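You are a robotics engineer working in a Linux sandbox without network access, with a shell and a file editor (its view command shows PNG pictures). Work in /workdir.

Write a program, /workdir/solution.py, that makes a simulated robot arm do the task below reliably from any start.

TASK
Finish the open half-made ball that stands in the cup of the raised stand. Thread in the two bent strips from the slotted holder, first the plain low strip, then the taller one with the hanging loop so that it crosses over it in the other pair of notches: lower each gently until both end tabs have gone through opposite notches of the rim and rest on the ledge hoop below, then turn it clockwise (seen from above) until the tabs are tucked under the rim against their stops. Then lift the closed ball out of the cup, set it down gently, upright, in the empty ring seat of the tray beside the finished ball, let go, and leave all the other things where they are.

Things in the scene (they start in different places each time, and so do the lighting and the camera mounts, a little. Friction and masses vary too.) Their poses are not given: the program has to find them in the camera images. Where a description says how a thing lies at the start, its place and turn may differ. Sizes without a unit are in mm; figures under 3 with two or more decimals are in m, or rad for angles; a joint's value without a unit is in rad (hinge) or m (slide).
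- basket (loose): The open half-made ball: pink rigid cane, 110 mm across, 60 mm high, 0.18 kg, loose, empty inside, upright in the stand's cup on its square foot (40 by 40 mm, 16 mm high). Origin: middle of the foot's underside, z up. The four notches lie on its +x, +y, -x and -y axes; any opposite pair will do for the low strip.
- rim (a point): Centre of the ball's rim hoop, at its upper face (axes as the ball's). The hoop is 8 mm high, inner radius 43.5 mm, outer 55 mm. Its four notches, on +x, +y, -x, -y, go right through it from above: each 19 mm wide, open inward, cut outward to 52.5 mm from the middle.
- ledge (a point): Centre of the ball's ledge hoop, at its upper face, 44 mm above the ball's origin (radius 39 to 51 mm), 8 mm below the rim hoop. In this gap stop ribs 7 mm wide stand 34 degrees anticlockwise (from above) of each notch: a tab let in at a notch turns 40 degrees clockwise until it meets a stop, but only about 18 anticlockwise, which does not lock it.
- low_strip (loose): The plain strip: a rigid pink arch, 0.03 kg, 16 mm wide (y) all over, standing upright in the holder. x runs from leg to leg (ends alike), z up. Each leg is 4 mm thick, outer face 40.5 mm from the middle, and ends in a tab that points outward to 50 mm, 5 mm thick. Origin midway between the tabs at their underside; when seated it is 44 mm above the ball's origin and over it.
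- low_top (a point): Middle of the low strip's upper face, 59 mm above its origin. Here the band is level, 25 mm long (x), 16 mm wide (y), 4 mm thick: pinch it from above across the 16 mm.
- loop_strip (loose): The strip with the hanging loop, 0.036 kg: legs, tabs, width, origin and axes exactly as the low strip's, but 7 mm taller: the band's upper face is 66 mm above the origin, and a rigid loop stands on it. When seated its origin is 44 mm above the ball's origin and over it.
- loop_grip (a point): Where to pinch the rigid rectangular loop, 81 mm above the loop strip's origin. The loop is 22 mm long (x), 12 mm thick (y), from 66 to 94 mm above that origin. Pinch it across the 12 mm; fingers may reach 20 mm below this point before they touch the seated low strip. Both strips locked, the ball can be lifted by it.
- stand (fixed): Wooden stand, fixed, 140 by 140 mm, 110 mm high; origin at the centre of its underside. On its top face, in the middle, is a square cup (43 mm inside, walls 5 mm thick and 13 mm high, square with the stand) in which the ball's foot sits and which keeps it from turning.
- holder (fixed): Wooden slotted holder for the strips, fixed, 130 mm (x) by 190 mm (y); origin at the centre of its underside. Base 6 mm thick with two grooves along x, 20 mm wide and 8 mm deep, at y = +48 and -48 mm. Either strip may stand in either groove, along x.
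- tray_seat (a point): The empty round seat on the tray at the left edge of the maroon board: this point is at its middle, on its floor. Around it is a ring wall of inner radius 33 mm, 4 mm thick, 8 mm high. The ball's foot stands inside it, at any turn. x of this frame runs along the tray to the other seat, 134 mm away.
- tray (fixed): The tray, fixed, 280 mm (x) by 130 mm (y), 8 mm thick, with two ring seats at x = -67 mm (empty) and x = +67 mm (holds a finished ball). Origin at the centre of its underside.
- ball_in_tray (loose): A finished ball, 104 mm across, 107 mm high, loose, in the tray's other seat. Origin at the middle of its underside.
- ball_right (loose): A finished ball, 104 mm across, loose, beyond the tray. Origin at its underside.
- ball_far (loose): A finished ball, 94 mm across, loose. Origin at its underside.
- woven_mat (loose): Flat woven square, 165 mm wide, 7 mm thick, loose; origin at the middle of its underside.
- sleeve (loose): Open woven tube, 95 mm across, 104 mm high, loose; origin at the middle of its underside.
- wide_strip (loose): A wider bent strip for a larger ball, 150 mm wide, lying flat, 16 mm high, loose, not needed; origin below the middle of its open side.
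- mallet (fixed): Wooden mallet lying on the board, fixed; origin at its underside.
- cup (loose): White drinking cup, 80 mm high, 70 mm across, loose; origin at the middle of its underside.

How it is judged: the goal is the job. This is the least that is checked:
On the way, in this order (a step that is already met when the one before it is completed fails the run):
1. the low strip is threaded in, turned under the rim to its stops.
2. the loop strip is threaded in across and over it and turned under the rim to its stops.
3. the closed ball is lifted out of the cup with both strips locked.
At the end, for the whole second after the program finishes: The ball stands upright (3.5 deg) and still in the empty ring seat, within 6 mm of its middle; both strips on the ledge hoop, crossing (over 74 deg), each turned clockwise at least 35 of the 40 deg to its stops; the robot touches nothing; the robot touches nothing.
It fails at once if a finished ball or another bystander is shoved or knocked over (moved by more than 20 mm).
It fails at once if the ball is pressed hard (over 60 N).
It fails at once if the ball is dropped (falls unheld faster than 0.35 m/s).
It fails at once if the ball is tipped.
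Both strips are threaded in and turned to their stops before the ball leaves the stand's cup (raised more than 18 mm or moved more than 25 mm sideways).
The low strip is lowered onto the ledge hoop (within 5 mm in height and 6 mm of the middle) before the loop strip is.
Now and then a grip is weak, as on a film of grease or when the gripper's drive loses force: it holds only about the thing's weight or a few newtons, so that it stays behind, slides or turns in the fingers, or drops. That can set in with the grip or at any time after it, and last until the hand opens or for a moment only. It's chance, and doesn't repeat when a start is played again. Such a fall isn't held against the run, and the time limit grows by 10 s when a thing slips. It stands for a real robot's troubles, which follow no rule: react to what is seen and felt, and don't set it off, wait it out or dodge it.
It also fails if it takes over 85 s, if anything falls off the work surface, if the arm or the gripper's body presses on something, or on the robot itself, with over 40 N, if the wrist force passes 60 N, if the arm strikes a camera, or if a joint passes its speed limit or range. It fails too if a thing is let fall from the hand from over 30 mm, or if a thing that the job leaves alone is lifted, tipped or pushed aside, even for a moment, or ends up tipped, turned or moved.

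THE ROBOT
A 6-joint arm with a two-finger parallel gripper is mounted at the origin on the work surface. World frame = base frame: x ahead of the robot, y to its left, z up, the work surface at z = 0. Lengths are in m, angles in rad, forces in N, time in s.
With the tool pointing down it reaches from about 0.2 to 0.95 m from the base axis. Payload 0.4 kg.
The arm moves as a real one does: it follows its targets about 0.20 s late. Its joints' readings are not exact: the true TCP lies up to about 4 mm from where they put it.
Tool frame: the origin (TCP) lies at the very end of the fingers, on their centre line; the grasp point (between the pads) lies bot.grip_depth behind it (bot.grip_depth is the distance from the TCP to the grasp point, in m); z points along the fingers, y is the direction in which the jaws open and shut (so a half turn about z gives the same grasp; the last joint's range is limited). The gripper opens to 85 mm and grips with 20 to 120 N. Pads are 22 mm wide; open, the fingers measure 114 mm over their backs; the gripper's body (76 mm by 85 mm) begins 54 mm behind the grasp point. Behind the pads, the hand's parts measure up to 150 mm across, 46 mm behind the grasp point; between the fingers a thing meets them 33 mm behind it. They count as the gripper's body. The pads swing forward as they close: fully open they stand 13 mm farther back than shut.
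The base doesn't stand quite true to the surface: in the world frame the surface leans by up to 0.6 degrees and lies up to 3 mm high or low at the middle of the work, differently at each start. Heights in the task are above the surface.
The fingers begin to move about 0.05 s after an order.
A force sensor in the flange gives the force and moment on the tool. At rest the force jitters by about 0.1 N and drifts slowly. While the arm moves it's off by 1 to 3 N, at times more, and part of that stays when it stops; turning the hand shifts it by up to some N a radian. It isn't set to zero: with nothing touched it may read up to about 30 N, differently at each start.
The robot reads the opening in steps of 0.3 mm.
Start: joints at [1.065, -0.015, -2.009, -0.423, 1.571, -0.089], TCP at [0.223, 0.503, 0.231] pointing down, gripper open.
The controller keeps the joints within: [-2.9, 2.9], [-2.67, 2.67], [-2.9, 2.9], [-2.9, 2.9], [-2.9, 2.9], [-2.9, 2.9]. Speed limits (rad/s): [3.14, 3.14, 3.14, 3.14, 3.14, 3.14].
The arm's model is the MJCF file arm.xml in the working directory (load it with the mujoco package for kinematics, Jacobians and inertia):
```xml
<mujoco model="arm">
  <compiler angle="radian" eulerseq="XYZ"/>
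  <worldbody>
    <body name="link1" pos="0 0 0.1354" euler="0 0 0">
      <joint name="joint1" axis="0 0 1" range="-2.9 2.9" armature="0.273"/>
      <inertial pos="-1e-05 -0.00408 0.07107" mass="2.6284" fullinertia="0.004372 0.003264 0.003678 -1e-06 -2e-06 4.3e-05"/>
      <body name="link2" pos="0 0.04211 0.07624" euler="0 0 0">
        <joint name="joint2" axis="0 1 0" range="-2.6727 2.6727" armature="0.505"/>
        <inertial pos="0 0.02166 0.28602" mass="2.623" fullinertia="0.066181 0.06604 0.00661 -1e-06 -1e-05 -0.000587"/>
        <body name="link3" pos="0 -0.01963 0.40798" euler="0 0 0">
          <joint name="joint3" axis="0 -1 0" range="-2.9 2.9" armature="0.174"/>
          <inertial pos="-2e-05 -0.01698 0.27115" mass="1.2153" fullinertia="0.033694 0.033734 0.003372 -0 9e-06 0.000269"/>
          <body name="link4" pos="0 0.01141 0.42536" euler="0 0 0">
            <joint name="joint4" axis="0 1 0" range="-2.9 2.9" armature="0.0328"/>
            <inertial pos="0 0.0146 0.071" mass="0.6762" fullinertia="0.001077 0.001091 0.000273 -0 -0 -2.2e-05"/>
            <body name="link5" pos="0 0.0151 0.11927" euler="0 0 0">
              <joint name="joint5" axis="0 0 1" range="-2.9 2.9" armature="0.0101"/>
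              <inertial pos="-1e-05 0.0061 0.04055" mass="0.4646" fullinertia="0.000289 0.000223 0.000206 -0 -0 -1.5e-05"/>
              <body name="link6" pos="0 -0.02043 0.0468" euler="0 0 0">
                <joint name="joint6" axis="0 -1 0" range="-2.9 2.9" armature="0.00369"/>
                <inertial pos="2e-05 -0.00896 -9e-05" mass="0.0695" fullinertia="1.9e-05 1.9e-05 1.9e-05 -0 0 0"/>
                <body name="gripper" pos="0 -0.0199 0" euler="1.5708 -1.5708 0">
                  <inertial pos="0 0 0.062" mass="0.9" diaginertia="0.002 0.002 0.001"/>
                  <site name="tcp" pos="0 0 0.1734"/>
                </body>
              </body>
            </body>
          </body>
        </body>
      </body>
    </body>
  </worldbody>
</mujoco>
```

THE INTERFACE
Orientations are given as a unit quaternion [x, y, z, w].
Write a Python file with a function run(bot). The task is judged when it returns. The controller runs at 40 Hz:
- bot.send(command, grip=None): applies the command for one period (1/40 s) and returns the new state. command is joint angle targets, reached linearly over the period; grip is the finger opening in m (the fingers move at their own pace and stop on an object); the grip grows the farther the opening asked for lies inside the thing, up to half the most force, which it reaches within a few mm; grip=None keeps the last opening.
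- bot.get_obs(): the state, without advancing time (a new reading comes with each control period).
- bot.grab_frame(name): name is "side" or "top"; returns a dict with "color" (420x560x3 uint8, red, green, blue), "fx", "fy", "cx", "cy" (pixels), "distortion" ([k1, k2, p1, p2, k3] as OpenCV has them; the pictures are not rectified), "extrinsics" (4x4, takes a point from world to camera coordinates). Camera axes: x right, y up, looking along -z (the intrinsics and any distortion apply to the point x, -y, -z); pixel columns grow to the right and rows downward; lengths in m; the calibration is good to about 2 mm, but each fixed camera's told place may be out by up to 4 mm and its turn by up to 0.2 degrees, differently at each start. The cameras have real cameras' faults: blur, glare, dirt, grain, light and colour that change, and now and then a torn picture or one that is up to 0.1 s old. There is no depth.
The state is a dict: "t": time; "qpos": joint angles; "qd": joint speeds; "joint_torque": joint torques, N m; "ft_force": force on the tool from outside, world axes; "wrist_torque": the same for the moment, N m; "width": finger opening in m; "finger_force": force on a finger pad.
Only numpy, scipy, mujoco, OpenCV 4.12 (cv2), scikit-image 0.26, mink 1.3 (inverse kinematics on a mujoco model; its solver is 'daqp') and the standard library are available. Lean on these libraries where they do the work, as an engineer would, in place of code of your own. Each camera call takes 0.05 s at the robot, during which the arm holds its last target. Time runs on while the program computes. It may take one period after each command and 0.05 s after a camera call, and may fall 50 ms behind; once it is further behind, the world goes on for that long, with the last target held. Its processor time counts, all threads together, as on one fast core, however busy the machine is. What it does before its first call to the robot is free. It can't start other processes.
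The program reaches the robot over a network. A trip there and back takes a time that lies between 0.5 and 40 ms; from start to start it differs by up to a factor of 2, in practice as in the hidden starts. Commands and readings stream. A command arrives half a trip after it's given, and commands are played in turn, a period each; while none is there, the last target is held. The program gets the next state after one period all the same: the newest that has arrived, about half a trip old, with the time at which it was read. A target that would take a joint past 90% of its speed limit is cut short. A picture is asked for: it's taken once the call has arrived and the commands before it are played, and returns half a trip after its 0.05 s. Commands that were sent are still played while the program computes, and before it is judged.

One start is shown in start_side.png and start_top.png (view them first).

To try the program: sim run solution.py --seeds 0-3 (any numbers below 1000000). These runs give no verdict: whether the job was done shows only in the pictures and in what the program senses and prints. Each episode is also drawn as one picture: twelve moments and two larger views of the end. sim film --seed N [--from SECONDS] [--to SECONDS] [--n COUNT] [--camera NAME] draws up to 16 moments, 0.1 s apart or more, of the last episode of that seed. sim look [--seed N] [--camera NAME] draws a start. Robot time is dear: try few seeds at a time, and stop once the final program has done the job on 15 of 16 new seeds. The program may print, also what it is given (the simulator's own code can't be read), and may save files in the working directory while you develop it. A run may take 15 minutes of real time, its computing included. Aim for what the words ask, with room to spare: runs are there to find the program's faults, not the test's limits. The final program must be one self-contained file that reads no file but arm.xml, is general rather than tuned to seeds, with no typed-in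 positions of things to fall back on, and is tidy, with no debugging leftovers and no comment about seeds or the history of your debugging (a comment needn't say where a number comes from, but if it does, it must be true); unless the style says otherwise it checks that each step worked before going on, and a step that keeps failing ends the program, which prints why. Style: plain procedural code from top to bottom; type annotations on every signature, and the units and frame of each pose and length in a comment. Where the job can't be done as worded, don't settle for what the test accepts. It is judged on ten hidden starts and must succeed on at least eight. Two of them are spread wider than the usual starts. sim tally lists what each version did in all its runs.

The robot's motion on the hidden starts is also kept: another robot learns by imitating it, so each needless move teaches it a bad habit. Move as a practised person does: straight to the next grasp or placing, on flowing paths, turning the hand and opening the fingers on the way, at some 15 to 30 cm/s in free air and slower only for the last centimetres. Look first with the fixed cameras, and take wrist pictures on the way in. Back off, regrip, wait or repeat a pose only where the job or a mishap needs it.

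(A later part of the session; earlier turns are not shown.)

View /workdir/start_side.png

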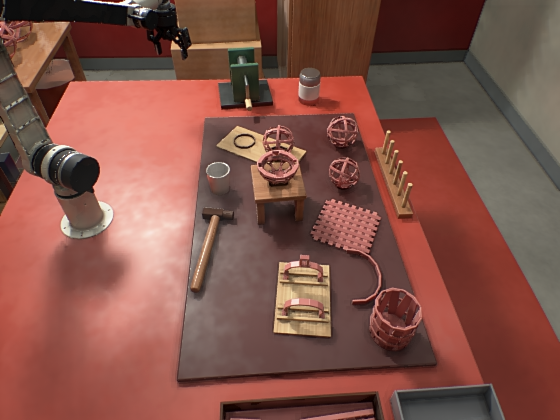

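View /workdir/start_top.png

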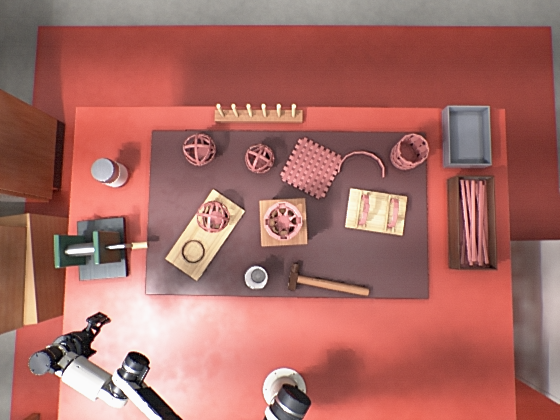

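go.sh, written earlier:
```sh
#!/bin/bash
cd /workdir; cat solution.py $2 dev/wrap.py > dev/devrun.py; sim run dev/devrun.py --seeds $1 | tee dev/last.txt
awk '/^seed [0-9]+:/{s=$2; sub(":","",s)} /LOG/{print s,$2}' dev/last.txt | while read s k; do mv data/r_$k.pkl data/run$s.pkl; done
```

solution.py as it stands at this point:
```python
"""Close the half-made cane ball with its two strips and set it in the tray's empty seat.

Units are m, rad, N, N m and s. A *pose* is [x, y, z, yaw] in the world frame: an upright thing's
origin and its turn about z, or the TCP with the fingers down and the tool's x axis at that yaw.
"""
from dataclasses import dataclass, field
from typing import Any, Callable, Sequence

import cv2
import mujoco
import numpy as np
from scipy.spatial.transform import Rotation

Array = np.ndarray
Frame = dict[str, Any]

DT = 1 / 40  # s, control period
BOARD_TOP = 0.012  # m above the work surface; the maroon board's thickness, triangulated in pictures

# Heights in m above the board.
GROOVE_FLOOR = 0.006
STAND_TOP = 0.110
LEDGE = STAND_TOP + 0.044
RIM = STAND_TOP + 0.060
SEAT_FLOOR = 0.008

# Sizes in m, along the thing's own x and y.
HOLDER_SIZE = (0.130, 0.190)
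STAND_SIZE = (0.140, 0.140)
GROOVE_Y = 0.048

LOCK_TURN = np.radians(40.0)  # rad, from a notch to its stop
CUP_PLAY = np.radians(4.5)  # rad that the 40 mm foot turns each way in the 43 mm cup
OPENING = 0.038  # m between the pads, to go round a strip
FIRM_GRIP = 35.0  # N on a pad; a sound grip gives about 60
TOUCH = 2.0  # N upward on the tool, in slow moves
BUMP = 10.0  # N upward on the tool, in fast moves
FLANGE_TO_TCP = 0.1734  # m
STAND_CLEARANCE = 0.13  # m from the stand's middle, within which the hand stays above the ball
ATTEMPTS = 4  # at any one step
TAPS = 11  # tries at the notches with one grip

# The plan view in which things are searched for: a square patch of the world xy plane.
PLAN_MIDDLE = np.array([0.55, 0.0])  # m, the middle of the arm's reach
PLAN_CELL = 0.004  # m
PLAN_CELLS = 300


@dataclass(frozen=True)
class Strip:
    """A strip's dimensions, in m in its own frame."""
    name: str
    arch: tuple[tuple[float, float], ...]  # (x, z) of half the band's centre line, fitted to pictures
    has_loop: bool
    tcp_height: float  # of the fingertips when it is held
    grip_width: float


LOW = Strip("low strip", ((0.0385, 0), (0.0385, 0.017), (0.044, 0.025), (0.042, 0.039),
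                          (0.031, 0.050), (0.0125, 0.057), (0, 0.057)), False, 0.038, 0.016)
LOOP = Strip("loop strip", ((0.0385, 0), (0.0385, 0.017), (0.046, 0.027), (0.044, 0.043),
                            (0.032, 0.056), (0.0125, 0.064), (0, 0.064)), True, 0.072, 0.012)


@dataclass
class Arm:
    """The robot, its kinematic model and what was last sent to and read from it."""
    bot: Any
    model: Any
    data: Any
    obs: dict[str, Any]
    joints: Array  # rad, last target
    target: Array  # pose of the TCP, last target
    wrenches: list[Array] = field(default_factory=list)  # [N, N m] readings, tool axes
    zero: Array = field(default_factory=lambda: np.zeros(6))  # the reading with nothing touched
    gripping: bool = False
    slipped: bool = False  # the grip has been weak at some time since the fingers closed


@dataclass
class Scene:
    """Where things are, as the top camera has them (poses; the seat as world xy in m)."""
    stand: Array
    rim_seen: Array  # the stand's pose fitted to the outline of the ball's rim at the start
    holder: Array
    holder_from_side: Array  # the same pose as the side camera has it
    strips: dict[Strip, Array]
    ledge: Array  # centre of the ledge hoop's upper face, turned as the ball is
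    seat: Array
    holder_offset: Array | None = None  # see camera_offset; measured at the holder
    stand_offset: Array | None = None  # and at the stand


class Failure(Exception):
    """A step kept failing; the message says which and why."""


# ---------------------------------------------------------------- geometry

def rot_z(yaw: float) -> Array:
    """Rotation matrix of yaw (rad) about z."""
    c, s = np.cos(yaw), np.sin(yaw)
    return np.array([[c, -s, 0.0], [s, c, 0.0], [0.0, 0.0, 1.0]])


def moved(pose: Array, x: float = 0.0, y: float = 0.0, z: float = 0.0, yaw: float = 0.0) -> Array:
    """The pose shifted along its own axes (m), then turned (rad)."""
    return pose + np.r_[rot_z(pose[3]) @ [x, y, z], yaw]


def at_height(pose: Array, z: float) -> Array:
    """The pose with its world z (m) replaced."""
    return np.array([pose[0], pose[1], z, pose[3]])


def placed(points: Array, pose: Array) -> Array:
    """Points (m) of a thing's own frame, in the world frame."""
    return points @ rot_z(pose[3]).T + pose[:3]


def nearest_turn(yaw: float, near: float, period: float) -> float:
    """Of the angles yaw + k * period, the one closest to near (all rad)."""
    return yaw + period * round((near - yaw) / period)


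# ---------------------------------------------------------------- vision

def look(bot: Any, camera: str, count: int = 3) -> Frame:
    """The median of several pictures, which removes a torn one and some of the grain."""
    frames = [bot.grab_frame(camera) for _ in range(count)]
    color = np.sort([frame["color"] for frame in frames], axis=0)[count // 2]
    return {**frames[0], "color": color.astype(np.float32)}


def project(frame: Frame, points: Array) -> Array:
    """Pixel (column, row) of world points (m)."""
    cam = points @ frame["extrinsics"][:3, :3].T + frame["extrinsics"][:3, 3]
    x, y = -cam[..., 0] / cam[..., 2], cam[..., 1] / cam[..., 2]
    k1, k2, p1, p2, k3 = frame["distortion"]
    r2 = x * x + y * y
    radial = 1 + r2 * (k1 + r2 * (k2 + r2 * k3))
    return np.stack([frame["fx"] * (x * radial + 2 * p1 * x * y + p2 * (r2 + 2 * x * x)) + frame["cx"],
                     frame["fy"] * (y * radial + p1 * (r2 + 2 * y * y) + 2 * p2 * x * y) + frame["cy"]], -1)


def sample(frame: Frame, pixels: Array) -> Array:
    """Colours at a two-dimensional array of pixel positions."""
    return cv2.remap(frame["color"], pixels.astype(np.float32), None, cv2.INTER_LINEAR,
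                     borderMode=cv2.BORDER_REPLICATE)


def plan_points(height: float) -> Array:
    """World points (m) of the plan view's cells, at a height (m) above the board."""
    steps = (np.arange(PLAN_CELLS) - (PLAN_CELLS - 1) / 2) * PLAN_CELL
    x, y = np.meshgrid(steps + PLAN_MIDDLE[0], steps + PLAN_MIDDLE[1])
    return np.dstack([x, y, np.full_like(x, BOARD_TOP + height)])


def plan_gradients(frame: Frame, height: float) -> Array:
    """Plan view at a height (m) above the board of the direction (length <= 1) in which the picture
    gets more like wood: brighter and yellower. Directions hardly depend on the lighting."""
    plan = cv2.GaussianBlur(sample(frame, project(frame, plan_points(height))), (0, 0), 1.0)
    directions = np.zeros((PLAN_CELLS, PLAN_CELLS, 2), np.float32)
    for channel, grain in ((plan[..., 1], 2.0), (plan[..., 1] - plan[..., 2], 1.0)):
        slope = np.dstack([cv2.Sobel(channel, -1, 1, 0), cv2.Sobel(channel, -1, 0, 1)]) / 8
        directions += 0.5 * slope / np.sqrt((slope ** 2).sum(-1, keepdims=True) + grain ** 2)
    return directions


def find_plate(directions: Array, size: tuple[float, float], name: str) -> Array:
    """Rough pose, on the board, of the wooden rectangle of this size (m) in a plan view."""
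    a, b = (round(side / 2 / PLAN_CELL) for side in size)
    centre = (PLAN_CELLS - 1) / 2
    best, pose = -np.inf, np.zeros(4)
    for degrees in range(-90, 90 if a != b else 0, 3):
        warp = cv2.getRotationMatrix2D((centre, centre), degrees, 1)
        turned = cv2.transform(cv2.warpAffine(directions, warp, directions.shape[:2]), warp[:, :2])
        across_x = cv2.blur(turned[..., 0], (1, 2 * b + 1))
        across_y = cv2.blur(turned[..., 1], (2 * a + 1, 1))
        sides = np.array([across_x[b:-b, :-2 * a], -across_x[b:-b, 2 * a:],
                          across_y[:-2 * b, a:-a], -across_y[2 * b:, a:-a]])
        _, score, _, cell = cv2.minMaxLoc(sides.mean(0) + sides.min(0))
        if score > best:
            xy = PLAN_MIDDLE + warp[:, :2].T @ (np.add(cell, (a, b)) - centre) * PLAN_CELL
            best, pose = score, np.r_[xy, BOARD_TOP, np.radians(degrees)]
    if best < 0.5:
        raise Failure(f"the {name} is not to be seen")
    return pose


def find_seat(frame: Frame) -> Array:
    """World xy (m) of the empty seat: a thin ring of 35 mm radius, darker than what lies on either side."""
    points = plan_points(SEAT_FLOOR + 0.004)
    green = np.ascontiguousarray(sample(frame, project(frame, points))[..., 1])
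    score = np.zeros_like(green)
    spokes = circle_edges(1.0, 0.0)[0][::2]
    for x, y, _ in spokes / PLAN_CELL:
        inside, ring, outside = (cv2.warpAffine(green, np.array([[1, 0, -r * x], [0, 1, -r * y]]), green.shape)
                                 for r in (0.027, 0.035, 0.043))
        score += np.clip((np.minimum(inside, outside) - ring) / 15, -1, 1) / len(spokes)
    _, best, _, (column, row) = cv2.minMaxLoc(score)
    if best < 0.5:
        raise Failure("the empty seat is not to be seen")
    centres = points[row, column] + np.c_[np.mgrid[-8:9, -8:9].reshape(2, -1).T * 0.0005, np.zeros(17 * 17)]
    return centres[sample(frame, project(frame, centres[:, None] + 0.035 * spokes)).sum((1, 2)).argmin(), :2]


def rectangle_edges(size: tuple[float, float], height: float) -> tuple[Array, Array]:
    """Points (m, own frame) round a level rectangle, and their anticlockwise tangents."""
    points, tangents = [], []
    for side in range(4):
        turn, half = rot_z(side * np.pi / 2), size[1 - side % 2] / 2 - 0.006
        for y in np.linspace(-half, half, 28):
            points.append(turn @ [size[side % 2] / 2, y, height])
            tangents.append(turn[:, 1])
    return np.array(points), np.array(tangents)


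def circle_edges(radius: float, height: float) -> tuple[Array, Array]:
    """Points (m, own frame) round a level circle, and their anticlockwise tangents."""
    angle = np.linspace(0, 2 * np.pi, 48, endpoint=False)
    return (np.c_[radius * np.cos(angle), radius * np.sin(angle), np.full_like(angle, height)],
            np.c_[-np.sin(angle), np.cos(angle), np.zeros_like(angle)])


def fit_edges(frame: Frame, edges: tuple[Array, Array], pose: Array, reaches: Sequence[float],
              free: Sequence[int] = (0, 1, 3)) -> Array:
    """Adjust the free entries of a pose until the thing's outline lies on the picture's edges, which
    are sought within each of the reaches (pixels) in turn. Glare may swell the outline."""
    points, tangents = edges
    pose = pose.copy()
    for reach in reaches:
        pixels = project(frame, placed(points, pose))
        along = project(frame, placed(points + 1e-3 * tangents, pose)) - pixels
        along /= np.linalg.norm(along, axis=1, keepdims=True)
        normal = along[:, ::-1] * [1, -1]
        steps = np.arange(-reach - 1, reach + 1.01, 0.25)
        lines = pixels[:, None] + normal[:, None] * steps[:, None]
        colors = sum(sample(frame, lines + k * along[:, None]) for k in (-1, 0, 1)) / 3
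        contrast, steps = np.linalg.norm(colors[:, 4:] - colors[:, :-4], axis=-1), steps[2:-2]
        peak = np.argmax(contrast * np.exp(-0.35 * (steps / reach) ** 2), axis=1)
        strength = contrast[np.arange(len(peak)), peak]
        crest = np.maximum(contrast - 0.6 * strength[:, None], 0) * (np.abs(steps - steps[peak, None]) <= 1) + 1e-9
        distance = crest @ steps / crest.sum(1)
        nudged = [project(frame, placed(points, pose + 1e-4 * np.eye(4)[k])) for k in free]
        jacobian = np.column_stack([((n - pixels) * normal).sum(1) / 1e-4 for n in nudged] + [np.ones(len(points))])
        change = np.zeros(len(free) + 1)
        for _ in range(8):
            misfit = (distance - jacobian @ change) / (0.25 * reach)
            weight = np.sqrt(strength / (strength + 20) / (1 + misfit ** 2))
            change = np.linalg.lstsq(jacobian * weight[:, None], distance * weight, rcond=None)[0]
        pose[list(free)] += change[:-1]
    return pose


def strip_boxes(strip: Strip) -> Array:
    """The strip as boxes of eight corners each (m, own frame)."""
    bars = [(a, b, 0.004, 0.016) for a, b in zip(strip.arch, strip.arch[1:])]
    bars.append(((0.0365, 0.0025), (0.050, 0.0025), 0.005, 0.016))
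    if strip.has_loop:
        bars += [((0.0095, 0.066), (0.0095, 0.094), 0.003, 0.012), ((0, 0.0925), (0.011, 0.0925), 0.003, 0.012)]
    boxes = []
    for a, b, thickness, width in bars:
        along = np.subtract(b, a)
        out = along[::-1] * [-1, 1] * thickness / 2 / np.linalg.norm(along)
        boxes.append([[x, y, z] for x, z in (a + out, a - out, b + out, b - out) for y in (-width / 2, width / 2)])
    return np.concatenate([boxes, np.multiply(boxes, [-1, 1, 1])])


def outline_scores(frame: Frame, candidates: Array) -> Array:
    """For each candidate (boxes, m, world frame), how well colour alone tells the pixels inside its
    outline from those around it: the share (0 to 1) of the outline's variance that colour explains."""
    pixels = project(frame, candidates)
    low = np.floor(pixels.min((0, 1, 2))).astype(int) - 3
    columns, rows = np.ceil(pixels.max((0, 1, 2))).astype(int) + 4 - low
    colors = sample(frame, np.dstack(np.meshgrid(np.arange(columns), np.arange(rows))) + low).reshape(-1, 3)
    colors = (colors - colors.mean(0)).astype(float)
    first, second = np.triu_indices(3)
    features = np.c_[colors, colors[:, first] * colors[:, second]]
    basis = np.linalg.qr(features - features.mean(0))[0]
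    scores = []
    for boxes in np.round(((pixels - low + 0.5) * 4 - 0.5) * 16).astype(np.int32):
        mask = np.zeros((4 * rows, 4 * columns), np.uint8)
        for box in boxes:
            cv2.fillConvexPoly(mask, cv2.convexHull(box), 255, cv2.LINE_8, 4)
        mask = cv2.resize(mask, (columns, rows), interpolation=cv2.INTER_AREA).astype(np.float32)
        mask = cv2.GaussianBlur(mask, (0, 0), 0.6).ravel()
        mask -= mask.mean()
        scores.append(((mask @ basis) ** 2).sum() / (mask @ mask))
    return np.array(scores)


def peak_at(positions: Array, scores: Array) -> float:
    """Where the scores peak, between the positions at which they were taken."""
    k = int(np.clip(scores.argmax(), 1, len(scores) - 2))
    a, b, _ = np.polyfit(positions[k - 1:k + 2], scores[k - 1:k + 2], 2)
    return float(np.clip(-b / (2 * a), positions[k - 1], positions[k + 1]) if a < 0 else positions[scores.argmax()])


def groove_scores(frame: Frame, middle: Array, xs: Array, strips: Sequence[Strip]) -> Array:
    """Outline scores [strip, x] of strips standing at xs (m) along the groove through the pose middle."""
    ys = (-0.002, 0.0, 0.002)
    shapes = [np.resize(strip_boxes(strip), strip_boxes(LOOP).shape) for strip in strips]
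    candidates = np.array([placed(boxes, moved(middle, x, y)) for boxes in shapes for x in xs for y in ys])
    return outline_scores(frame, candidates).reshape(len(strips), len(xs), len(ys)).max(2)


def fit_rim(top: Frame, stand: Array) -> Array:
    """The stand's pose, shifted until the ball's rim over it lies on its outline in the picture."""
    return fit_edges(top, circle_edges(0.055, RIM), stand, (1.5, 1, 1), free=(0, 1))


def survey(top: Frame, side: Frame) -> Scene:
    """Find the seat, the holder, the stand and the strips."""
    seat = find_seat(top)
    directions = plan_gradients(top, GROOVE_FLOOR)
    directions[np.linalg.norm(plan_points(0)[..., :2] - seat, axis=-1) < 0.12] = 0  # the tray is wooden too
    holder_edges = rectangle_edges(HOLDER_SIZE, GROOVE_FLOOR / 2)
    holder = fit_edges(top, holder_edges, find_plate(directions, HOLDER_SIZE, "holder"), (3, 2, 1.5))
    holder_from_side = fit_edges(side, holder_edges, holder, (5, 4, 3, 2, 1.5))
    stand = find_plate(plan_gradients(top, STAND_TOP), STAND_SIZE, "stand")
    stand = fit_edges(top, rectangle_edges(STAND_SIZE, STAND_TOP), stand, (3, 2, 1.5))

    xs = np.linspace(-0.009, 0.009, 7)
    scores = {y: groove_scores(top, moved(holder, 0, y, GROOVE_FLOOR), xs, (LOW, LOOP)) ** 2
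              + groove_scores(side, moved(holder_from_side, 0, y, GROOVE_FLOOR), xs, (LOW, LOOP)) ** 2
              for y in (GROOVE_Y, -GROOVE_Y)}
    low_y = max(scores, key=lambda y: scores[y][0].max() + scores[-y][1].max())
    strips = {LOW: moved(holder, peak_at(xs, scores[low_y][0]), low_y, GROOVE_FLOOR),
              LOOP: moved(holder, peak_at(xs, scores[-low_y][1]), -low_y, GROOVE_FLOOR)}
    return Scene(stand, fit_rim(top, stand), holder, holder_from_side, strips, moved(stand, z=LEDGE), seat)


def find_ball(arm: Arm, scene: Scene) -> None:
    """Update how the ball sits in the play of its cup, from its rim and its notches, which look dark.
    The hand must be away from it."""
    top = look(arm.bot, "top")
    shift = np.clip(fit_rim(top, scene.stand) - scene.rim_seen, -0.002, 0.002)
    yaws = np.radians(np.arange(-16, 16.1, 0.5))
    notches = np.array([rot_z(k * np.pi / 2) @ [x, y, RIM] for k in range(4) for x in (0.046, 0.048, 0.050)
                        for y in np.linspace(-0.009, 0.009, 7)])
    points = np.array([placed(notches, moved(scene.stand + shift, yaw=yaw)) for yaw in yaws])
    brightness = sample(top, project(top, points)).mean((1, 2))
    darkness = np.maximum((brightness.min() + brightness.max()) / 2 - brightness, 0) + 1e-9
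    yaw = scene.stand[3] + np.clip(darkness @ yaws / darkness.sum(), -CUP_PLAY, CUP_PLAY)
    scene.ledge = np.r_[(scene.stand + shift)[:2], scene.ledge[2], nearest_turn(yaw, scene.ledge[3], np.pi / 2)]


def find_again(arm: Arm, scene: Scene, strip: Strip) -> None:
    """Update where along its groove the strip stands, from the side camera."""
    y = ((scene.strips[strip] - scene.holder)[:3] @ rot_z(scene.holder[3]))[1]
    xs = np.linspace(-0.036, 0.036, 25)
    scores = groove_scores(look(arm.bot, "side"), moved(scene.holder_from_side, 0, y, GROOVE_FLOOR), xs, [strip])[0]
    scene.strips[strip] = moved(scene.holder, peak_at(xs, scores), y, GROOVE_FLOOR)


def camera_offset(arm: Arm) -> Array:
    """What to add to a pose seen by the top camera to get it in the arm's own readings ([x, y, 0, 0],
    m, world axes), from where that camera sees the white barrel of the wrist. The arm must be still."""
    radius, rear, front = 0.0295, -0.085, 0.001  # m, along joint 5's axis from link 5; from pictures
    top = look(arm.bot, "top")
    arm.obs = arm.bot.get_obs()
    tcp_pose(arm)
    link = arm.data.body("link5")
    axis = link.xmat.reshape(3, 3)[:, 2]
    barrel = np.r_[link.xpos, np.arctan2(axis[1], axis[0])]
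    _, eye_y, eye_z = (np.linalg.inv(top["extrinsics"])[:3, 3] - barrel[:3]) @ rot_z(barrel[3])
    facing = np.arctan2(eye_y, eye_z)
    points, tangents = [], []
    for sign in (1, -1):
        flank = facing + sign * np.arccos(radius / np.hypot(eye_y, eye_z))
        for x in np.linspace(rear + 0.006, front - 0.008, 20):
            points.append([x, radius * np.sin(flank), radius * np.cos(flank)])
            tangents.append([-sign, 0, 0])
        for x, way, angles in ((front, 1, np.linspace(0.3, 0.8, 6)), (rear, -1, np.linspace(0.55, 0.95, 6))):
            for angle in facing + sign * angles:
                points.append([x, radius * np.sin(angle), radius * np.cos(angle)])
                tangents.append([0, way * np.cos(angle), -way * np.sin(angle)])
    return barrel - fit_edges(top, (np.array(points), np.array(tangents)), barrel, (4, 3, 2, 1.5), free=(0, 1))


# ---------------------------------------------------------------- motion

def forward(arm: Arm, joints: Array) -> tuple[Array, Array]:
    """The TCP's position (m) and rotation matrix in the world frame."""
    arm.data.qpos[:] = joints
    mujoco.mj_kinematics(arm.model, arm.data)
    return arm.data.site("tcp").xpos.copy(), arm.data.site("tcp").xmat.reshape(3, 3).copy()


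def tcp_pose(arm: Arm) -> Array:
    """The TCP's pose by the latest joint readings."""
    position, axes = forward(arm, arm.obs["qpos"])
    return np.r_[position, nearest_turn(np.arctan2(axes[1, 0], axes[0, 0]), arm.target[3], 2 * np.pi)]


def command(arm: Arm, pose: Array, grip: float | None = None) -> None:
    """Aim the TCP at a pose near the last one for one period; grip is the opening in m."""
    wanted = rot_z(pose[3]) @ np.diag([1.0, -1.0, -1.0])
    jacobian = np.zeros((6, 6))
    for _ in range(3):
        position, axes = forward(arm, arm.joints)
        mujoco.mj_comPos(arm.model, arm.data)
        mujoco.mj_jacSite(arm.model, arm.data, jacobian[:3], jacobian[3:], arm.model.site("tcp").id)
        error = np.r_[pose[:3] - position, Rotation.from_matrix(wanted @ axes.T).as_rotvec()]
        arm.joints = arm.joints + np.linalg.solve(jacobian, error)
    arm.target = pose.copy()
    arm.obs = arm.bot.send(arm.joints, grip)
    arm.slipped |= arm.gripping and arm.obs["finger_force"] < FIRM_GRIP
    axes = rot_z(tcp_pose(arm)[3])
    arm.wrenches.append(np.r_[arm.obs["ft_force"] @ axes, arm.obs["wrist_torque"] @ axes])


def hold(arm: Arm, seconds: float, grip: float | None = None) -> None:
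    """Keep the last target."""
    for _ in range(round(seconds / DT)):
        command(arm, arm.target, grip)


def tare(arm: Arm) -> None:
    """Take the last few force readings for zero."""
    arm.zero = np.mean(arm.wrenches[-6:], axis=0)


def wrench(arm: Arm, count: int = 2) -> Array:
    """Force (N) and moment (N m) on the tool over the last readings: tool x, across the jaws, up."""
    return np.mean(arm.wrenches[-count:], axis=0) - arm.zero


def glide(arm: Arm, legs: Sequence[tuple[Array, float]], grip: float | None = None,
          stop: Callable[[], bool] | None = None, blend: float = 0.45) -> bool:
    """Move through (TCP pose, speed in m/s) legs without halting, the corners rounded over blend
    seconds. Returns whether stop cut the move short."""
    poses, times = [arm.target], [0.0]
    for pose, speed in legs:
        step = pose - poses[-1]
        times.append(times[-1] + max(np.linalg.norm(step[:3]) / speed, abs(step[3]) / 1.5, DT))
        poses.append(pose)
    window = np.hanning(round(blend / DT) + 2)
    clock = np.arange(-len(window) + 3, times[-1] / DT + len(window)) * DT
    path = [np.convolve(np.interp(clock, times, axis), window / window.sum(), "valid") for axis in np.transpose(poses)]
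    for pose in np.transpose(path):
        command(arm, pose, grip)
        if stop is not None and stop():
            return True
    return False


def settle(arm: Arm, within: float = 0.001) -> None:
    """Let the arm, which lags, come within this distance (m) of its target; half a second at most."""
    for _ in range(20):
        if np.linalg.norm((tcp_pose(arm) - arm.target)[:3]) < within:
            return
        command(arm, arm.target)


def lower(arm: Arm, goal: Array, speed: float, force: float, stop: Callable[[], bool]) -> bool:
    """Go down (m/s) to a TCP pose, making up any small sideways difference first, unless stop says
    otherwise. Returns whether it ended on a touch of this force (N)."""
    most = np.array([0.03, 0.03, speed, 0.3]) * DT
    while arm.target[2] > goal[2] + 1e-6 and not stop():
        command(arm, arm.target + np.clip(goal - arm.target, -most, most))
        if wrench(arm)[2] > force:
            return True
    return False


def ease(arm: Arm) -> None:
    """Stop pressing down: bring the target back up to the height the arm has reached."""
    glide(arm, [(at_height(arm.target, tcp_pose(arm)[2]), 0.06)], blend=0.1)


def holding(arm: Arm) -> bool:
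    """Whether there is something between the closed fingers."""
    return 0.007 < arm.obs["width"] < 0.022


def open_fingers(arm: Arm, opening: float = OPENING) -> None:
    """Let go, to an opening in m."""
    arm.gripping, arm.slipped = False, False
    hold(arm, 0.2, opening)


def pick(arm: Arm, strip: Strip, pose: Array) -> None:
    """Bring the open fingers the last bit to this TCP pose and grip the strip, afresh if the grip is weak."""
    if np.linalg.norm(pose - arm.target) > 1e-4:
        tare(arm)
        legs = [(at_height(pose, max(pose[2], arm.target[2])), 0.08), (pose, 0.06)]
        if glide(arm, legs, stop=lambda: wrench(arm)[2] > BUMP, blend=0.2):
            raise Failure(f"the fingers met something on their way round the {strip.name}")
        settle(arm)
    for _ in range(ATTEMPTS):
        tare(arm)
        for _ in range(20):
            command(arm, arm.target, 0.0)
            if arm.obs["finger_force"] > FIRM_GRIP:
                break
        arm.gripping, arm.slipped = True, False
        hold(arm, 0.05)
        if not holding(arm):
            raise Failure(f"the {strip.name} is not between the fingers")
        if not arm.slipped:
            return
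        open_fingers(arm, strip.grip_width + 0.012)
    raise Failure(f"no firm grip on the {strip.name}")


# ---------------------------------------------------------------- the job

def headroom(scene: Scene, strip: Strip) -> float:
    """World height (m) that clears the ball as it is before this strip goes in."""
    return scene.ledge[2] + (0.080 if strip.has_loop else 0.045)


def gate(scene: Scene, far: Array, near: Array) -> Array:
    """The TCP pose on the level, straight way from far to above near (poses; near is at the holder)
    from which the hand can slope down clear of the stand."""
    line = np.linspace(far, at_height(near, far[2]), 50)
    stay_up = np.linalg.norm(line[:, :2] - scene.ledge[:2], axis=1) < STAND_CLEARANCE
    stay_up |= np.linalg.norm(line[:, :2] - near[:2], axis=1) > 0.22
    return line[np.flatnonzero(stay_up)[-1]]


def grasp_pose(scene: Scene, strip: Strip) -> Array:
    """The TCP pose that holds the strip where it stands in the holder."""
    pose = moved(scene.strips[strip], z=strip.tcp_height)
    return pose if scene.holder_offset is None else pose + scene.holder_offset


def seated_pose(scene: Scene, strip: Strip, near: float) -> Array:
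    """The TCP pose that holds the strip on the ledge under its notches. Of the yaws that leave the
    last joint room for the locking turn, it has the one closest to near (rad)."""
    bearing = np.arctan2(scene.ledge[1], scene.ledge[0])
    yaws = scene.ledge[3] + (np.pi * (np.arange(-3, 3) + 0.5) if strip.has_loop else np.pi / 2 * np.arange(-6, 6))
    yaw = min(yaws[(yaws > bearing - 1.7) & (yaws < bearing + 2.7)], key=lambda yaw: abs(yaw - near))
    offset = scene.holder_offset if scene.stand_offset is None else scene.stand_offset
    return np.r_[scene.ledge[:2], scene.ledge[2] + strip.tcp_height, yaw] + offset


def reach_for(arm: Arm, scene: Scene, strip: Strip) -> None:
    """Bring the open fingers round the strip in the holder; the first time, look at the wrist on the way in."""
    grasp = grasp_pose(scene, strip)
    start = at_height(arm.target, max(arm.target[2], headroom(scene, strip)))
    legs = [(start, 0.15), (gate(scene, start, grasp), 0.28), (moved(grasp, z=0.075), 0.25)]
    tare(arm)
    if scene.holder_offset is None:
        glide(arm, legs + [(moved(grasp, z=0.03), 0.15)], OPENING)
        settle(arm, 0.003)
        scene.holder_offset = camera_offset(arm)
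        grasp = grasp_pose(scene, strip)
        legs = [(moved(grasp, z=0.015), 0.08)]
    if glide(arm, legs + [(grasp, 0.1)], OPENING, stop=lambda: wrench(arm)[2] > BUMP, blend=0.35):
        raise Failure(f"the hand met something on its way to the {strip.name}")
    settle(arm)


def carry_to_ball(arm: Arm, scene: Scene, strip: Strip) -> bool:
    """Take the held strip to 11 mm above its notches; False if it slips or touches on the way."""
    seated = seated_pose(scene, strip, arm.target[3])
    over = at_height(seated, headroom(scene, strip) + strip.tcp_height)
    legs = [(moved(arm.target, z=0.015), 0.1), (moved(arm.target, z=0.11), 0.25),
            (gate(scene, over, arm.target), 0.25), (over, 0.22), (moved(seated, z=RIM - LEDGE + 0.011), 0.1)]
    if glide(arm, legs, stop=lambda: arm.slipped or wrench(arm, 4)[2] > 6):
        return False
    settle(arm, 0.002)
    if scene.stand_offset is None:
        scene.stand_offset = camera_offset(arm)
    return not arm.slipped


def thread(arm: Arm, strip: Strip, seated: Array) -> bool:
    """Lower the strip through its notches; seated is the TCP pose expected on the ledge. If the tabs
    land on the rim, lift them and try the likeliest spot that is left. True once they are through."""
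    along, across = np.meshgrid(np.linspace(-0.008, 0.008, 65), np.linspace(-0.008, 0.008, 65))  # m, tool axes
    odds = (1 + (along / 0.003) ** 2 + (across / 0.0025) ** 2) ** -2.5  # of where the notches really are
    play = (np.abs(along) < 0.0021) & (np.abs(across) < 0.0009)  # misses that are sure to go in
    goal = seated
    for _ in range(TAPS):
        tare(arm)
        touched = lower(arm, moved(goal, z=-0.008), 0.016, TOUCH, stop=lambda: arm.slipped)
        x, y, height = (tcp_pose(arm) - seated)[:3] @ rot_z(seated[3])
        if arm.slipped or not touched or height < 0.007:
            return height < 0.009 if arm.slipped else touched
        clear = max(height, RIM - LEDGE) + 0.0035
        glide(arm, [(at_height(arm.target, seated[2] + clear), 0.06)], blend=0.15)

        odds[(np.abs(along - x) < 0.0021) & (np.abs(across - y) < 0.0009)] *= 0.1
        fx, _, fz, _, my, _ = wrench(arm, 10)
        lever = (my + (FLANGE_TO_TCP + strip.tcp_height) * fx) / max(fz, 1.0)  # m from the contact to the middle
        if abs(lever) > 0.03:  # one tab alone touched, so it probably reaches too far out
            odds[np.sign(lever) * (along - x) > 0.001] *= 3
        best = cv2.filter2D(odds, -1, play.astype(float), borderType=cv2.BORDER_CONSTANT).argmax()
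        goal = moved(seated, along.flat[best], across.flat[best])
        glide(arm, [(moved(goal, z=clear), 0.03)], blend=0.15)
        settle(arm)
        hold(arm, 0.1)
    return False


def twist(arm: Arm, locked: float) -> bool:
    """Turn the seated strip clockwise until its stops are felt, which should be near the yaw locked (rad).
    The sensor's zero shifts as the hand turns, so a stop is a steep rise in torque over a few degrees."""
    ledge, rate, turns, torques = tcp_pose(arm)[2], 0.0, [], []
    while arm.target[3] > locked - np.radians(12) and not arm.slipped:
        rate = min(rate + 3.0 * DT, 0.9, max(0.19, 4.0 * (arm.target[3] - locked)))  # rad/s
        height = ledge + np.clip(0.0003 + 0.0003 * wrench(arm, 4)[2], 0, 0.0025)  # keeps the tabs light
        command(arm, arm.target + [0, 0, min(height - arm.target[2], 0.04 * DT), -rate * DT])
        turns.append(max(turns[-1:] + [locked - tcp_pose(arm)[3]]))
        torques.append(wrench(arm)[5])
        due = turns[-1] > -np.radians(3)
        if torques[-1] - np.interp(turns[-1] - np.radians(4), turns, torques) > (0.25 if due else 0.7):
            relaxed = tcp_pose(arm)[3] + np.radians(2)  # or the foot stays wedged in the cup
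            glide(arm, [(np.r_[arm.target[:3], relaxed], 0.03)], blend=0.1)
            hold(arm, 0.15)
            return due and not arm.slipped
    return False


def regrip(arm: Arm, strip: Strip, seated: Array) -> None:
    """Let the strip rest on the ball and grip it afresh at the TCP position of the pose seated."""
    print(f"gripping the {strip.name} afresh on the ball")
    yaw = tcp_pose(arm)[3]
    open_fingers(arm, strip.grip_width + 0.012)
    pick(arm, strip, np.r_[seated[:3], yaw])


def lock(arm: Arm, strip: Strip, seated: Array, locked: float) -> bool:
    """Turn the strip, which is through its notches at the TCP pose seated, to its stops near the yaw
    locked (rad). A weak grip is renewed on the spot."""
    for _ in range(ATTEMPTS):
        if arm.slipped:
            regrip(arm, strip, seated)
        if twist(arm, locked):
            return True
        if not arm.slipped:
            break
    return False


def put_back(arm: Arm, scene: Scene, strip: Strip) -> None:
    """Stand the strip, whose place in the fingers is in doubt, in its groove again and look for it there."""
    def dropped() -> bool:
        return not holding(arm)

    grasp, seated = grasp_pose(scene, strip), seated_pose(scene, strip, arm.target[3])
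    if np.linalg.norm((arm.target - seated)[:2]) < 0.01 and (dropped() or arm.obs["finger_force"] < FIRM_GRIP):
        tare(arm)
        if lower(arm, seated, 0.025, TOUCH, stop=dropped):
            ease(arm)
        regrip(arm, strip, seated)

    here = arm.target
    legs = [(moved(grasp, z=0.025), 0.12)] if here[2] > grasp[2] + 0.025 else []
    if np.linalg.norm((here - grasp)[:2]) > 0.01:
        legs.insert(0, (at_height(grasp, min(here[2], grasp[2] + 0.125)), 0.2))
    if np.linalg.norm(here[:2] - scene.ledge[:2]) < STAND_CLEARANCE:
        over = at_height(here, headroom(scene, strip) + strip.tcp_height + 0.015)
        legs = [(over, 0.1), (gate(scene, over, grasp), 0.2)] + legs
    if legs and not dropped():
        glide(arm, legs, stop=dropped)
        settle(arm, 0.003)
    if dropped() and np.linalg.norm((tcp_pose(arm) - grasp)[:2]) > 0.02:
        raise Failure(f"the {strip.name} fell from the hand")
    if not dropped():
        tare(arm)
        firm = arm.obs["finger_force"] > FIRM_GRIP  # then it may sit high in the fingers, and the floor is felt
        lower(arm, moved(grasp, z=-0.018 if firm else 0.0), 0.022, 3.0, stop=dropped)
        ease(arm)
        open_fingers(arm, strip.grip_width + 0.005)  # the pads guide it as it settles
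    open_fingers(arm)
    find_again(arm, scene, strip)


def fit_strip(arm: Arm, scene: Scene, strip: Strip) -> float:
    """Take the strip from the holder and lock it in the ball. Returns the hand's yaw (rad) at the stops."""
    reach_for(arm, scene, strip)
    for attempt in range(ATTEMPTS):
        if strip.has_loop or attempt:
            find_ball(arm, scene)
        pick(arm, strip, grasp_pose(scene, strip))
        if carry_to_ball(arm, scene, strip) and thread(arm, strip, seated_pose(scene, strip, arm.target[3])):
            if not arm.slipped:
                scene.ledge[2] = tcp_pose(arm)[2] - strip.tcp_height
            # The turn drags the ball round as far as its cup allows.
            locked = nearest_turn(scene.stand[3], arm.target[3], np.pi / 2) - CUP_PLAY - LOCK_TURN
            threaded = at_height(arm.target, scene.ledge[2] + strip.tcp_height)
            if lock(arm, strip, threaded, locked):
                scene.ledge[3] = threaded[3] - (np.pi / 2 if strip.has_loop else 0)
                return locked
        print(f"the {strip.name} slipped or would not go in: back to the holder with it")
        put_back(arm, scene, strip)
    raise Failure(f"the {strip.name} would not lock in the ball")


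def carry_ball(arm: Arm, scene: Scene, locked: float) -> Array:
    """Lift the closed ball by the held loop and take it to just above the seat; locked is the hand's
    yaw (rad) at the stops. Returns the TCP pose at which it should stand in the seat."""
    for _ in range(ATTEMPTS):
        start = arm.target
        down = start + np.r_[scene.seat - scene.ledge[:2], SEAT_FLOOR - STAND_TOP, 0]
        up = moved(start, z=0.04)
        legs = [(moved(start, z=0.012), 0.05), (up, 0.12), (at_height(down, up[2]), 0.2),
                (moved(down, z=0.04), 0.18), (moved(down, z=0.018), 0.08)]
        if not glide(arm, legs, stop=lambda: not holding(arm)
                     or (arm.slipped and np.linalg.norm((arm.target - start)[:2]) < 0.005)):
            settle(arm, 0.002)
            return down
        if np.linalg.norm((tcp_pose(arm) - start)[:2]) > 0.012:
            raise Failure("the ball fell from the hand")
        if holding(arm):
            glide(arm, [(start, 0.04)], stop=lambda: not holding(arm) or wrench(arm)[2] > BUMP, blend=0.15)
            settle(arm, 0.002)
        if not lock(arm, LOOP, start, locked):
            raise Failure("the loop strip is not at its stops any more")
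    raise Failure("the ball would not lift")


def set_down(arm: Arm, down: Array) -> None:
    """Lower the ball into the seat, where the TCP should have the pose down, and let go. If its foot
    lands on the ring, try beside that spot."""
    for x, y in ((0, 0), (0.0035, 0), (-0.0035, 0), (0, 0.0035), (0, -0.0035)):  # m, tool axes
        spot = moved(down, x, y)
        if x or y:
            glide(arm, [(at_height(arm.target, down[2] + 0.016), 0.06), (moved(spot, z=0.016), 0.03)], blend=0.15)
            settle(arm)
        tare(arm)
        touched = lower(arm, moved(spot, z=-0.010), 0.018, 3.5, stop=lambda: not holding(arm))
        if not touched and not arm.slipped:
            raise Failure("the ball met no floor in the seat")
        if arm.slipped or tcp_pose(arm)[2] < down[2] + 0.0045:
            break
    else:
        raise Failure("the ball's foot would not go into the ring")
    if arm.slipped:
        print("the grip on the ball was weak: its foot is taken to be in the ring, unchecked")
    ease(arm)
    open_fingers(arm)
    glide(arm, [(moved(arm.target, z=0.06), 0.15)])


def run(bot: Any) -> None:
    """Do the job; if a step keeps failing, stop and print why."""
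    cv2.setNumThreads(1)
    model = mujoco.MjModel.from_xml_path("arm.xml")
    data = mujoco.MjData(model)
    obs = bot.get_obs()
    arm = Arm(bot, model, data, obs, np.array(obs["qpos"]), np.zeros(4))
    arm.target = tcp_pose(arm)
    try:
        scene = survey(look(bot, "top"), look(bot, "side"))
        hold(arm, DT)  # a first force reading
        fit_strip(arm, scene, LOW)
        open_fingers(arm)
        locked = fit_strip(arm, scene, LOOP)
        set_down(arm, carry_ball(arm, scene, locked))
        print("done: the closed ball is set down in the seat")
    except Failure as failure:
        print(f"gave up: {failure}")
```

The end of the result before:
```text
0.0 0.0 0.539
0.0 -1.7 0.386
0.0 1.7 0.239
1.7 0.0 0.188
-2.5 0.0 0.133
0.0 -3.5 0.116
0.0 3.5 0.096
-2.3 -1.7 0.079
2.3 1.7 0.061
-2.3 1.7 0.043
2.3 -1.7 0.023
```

```bash
cd /workdir; python - <<'E'
s=open('solution.py').read()
s=s.replace('''        if twist(arm, locked):
            return True
        if not arm.slipped:
            break
    return False
''','''        if twist(arm, locked):
            return True
        if arm.target[3] <= locked - OVERTURN:
            return False
    raise Failure(f"the {strip.name} jams short of its stops")
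''')
s=s.replace("A weak grip is renewed on the spot.\"\"\"","A weak grip is renewed on the spot. False if it meets no stop, so was not through.\"\"\"")
s=s.replace("arm.target[3] > locked - np.radians(12) and","arm.target[3] > locked - OVERTURN and")
s=s.replace("OPENING = 0.038","OVERTURN = np.radians(12.0)  # rad past the stops' place at which the search for them ends\nOPENING = 0.038")
s=s.replace("scene.ledge[3] = threaded[3] - (np.pi / 2 if strip.has_loop else 0)","scene.ledge[3] = threaded[3]  # marks the pair of notches that is taken")
open('solution.py','w').write(s)
E
cat > dev/inj.py <<'E'

_F={'n':0,'g':0,'wait':None}; _done=set()
_command=command
def command(arm,pose,grip=None):
    if _F['wait'] is not None:
        _F['wait']-=1
        if _F['wait']<=0: _F['wait']=None; _F['n']=_F['len']; print('  INJECT at',arm.obs['t'])
    elif _F['n']>0:
        if not arm.gripping: _F['n']=0
        else:
            _F['n']-=1; grip=_F['g'] if _F['n'] else 0.0
    _command(arm,pose,grip)
def _arm(key,strip,wait,length,extra):
    if key in PLAN and key not in _done: _done.add(key); _F.update(wait=wait,len=length,g=strip.grip_width+extra)
_t0,_l0,_c0,_s0=thread,lock,carry_ball,set_down
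def thread(arm,strip,seated):
    k='loop' if strip.has_loop else 'low'
    if k+'_miss' in PLAN and k+'_miss' not in _done: _done.add(k+'_miss'); seated=moved(seated,*PLAN[k+'_miss'])
    _arm(k+'_drop',strip,10,14,.001); return _t0(arm,strip,seated)
def lock(arm,strip,seated,locked):
    _arm(('loop' if strip.has_loop else 'low')+'_twist',strip,25,999,-.0002); return _l0(arm,strip,seated,locked)
def carry_ball(arm,scene,locked):
    _arm('ball_drop',LOOP,20,14,.001); return _c0(arm,scene,locked)
def set_down(arm,down):
    return _s0(arm,moved(down,*PLAN.get('seat',(0,0))))
E
mk(){ echo "PLAN=$2" | cat - dev/inj.py > dev/inj_$1.py; }
mk A "dict(low_drop=1,loop_twist=1,ball_drop=1)"; mk B "dict(low_miss=(.003,-.0025),loop_drop=1,seat=(.007,0))"; mk C "dict(low_twist=1,loop_miss=(-.003,.002))"; mk D "dict(low_drop=1,low_miss=(0,.003),loop_drop=1,loop_miss=(.0,-.003))"
for p in A:20 B:21 C:16 D:22; do echo "=== $p"; dev/go.sh ${p#*:} dev/inj_${p%:*}.py | grep -v -e drawn -e printed -e LOG -e '1 run'; done
```

```text
=== A:20
seed 20: ran (43.63 s, 0.19 s of it while the program computed)
  peaks (forces smoothed over 0.04 s; joint_speed as a share of its limit): {'wrist_N': 32.08, 'joint_speed': 0.35}
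      INJECT at 8.775
     lower[thread] False above goal 32.6 xy [556.  111.9] t 8.9
    the low strip slipped or would not go in: back to the holder with it
     lower[put_back] True above goal 18.9 xy [556.  111.9] t 9.2
    gripping the low strip afresh on the ball
     lower[put_back] True above goal 19.7 xy [568.7 -96.1] t 15.2
     ball [-0.2  0. ] -0.0
     lower[thread] True above goal 6.7 xy [555.7 112.1] t 21.5
     twist True 4.2 Fz -0.6 t 23.8
     ball [-0.2 -0.1] -4.5
     lower[thread] True above goal 23.1 xy [ 155.  -545.4] t 31.7
     lower[thread] True above goal 23.3 xy [ 155.  -544.1] t 33.2
     lower[thread] True above goal 7.9 xy [ 156.5 -544.1] t 35.7
      INJECT at 36.3
     twist False -7.9 Fz 4.5 t 36.4
    gripping the loop strip afresh on the ball
     twist False -14.9 Fz -0.1 t 37.6
    gripping the loop strip afresh on the ball
     twist True 3.0 Fz -0.7 t 40.1
      INJECT at 40.55
    gripping the loop strip afresh on the ball
    gave up: the fingers met something on their way round the loop strip
    GRIP@5.85 open@8.82 GRIP@9.25 open@9.45 GRIP@10.55 open@15.40 GRIP@17.00 open@23.82 GRIP@27.43 open@36.35 GRIP@37.40 WEAK@37.65 open@37.67 GRIP@38.30 open@40.60
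=== B:21
seed 21: ran (33.55 s, 0.2 s of it while the program computed)
  peaks (forces smoothed over 0.04 s; joint_speed as a share of its limit): {'wrist_N': 48.32, 'joint_speed': 0.33}
     lower[thread] True above goal 5.6 xy [ 596.7 -200.4] t 12.2
     twist True 3.8 Fz 3.5 t 14.5
     ball [-0.3 -0.2] -4.5
      INJECT at 22.0417
     lower[thread] False above goal 33.1 xy [150.8 607.1] t 22.1
    the loop strip slipped or would not go in: back to the holder with it
     lower[put_back] True above goal 19.0 xy [150.8 607.1] t 22.5
    gripping the loop strip afresh on the ball
     lower[put_back] True above goal 80.4 xy [ 664.6 -117.1] t 29.1
     ball [2. 2.] -4.5
    gave up: the fingers met something on their way round the loop strip
    GRIP@6.41 open@14.54 GRIP@18.34 open@22.09 GRIP@22.49 open@22.72 GRIP@23.89 WEAK@24.19 GRIP@24.62 open@29.94
=== C:16
seed 16: ran (70.47 s, 0.3 s of it while the program computed)
  peaks (forces smoothed over 0.04 s; joint_speed as a share of its limit): {'wrist_N': 23.75, 'joint_speed': 0.46}
     lower[thread] True above goal 7.1 xy [495.3 307.4] t 11.2
      INJECT at 11.7583
     twist False -12.2 Fz 5.0 t 11.9
    gripping the low strip afresh on the ball
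     twist True 3.0 Fz -0.3 t 14.8
     ball [-0.   0.3] -4.2
    the loop strip slipped or would not go in: back to the holder with it
     lower[put_back] True above goal 21.1 xy [ 481.9 -384.6] t 23.3
     ball [-0.1  0.1] -4.1
     lower[thread] True above goal 22.8 xy [ 339.1 -469.9] t 30.0
     lower[thread] True above goal 22.2 xy [ 339.9 -468.6] t 31.6
     lower[thread] True above goal 23.5 xy [ 341.9 -471.4] t 33.1
     lower[thread] True above goal 22.3 xy [ 341.9 -468.4] t 34.6
     lower[thread] True above goal 23.4 xy [ 342.9 -470.4] t 36.1
     lower[thread] True above goal 23.4 xy [ 342.9 -470.4] t 37.7
     lower[thread] True above goal 21.8 xy [ 343.9 -469.1] t 39.4
     lower[thread] True above goal 23.3 xy [ 342.6 -466.9] t 40.8
     lower[thread] True above goal 23.5 xy [ 345.1 -468.1] t 42.3
     lower[thread] True above goal 21.4 xy [ 339.4 -471.4] t 44.0
     lower[thread] True above goal 23.7 xy [ 344.6 -474.1] t 45.6
    the loop strip slipped or would not go in: back to the holder with it
     lower[put_back] True above goal 19.5 xy [ 482.3 -384.6] t 52.0
     ball [-0.   0.5] -3.4
     lower[thread] True above goal 23.4 xy [ 337.  -475.6] t 58.5
     lower[thread] True above goal 8.2 xy [ 337.7 -474.4] t 60.8
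     twist True 3.0 Fz 0.2 t 62.9
     lower[set_down] True above goal 8.2 xy [529.4 174.6] t 67.7
    done: the closed ball is set down in the seat
    GRIP@6.20 open@11.81 GRIP@12.88 open@14.78 GRIP@18.59 WEAK@19.99 GRIP@20.14 open@23.52 GRIP@25.26 open@52.26 GRIP@54.10 open@67.90
=== D:22
seed 22: ran (52.58 s, 0.33 s of it while the program computed)
  peaks (forces smoothed over 0.04 s; joint_speed as a share of its limit): {'wrist_N': 17.67, 'joint_speed': 0.33}
      INJECT at 8.6917
     lower[thread] False above goal 32.1 xy [ 491.8 -185.8] t 8.8
    the low strip slipped or would not go in: back to the holder with it
     lower[put_back] True above goal 19.1 xy [ 491.8 -188.8] t 9.1
    gripping the low strip afresh on the ball
     lower[put_back] True above goal 19.1 xy [517.5 -84.5] t 15.4
     ball [1.4 2. ] 4.5
     lower[thread] False above goal 3.0 xy [226.  477.8] t 22.0
    the low strip slipped or would not go in: back to the holder with it
     lower[put_back] True above goal 18.0 xy [519.5 -84.5] t 26.9
     ball [1.7 2. ] 4.5
     lower[thread] False above goal 3.0 xy [226.2 478.1] t 33.7
    the low strip slipped or would not go in: back to the holder with it
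     lower[put_back] True above goal 18.0 xy [541.3 -84.5] t 38.6
     ball [1.4 2. ] 4.5
     lower[thread] False above goal 3.0 xy [226.  477.8] t 45.3
    the low strip slipped or would not go in: back to the holder with it
     lower[put_back] True above goal 18.0 xy [524.7 -84.5] t 50.3
    gave up: the low strip would not lock in the ball
    GRIP@5.67 open@8.74 GRIP@9.14 open@9.39 GRIP@10.57 open@15.64 GRIP@17.13 open@27.13 GRIP@28.86 open@38.86 GRIP@40.51 open@50.48
```

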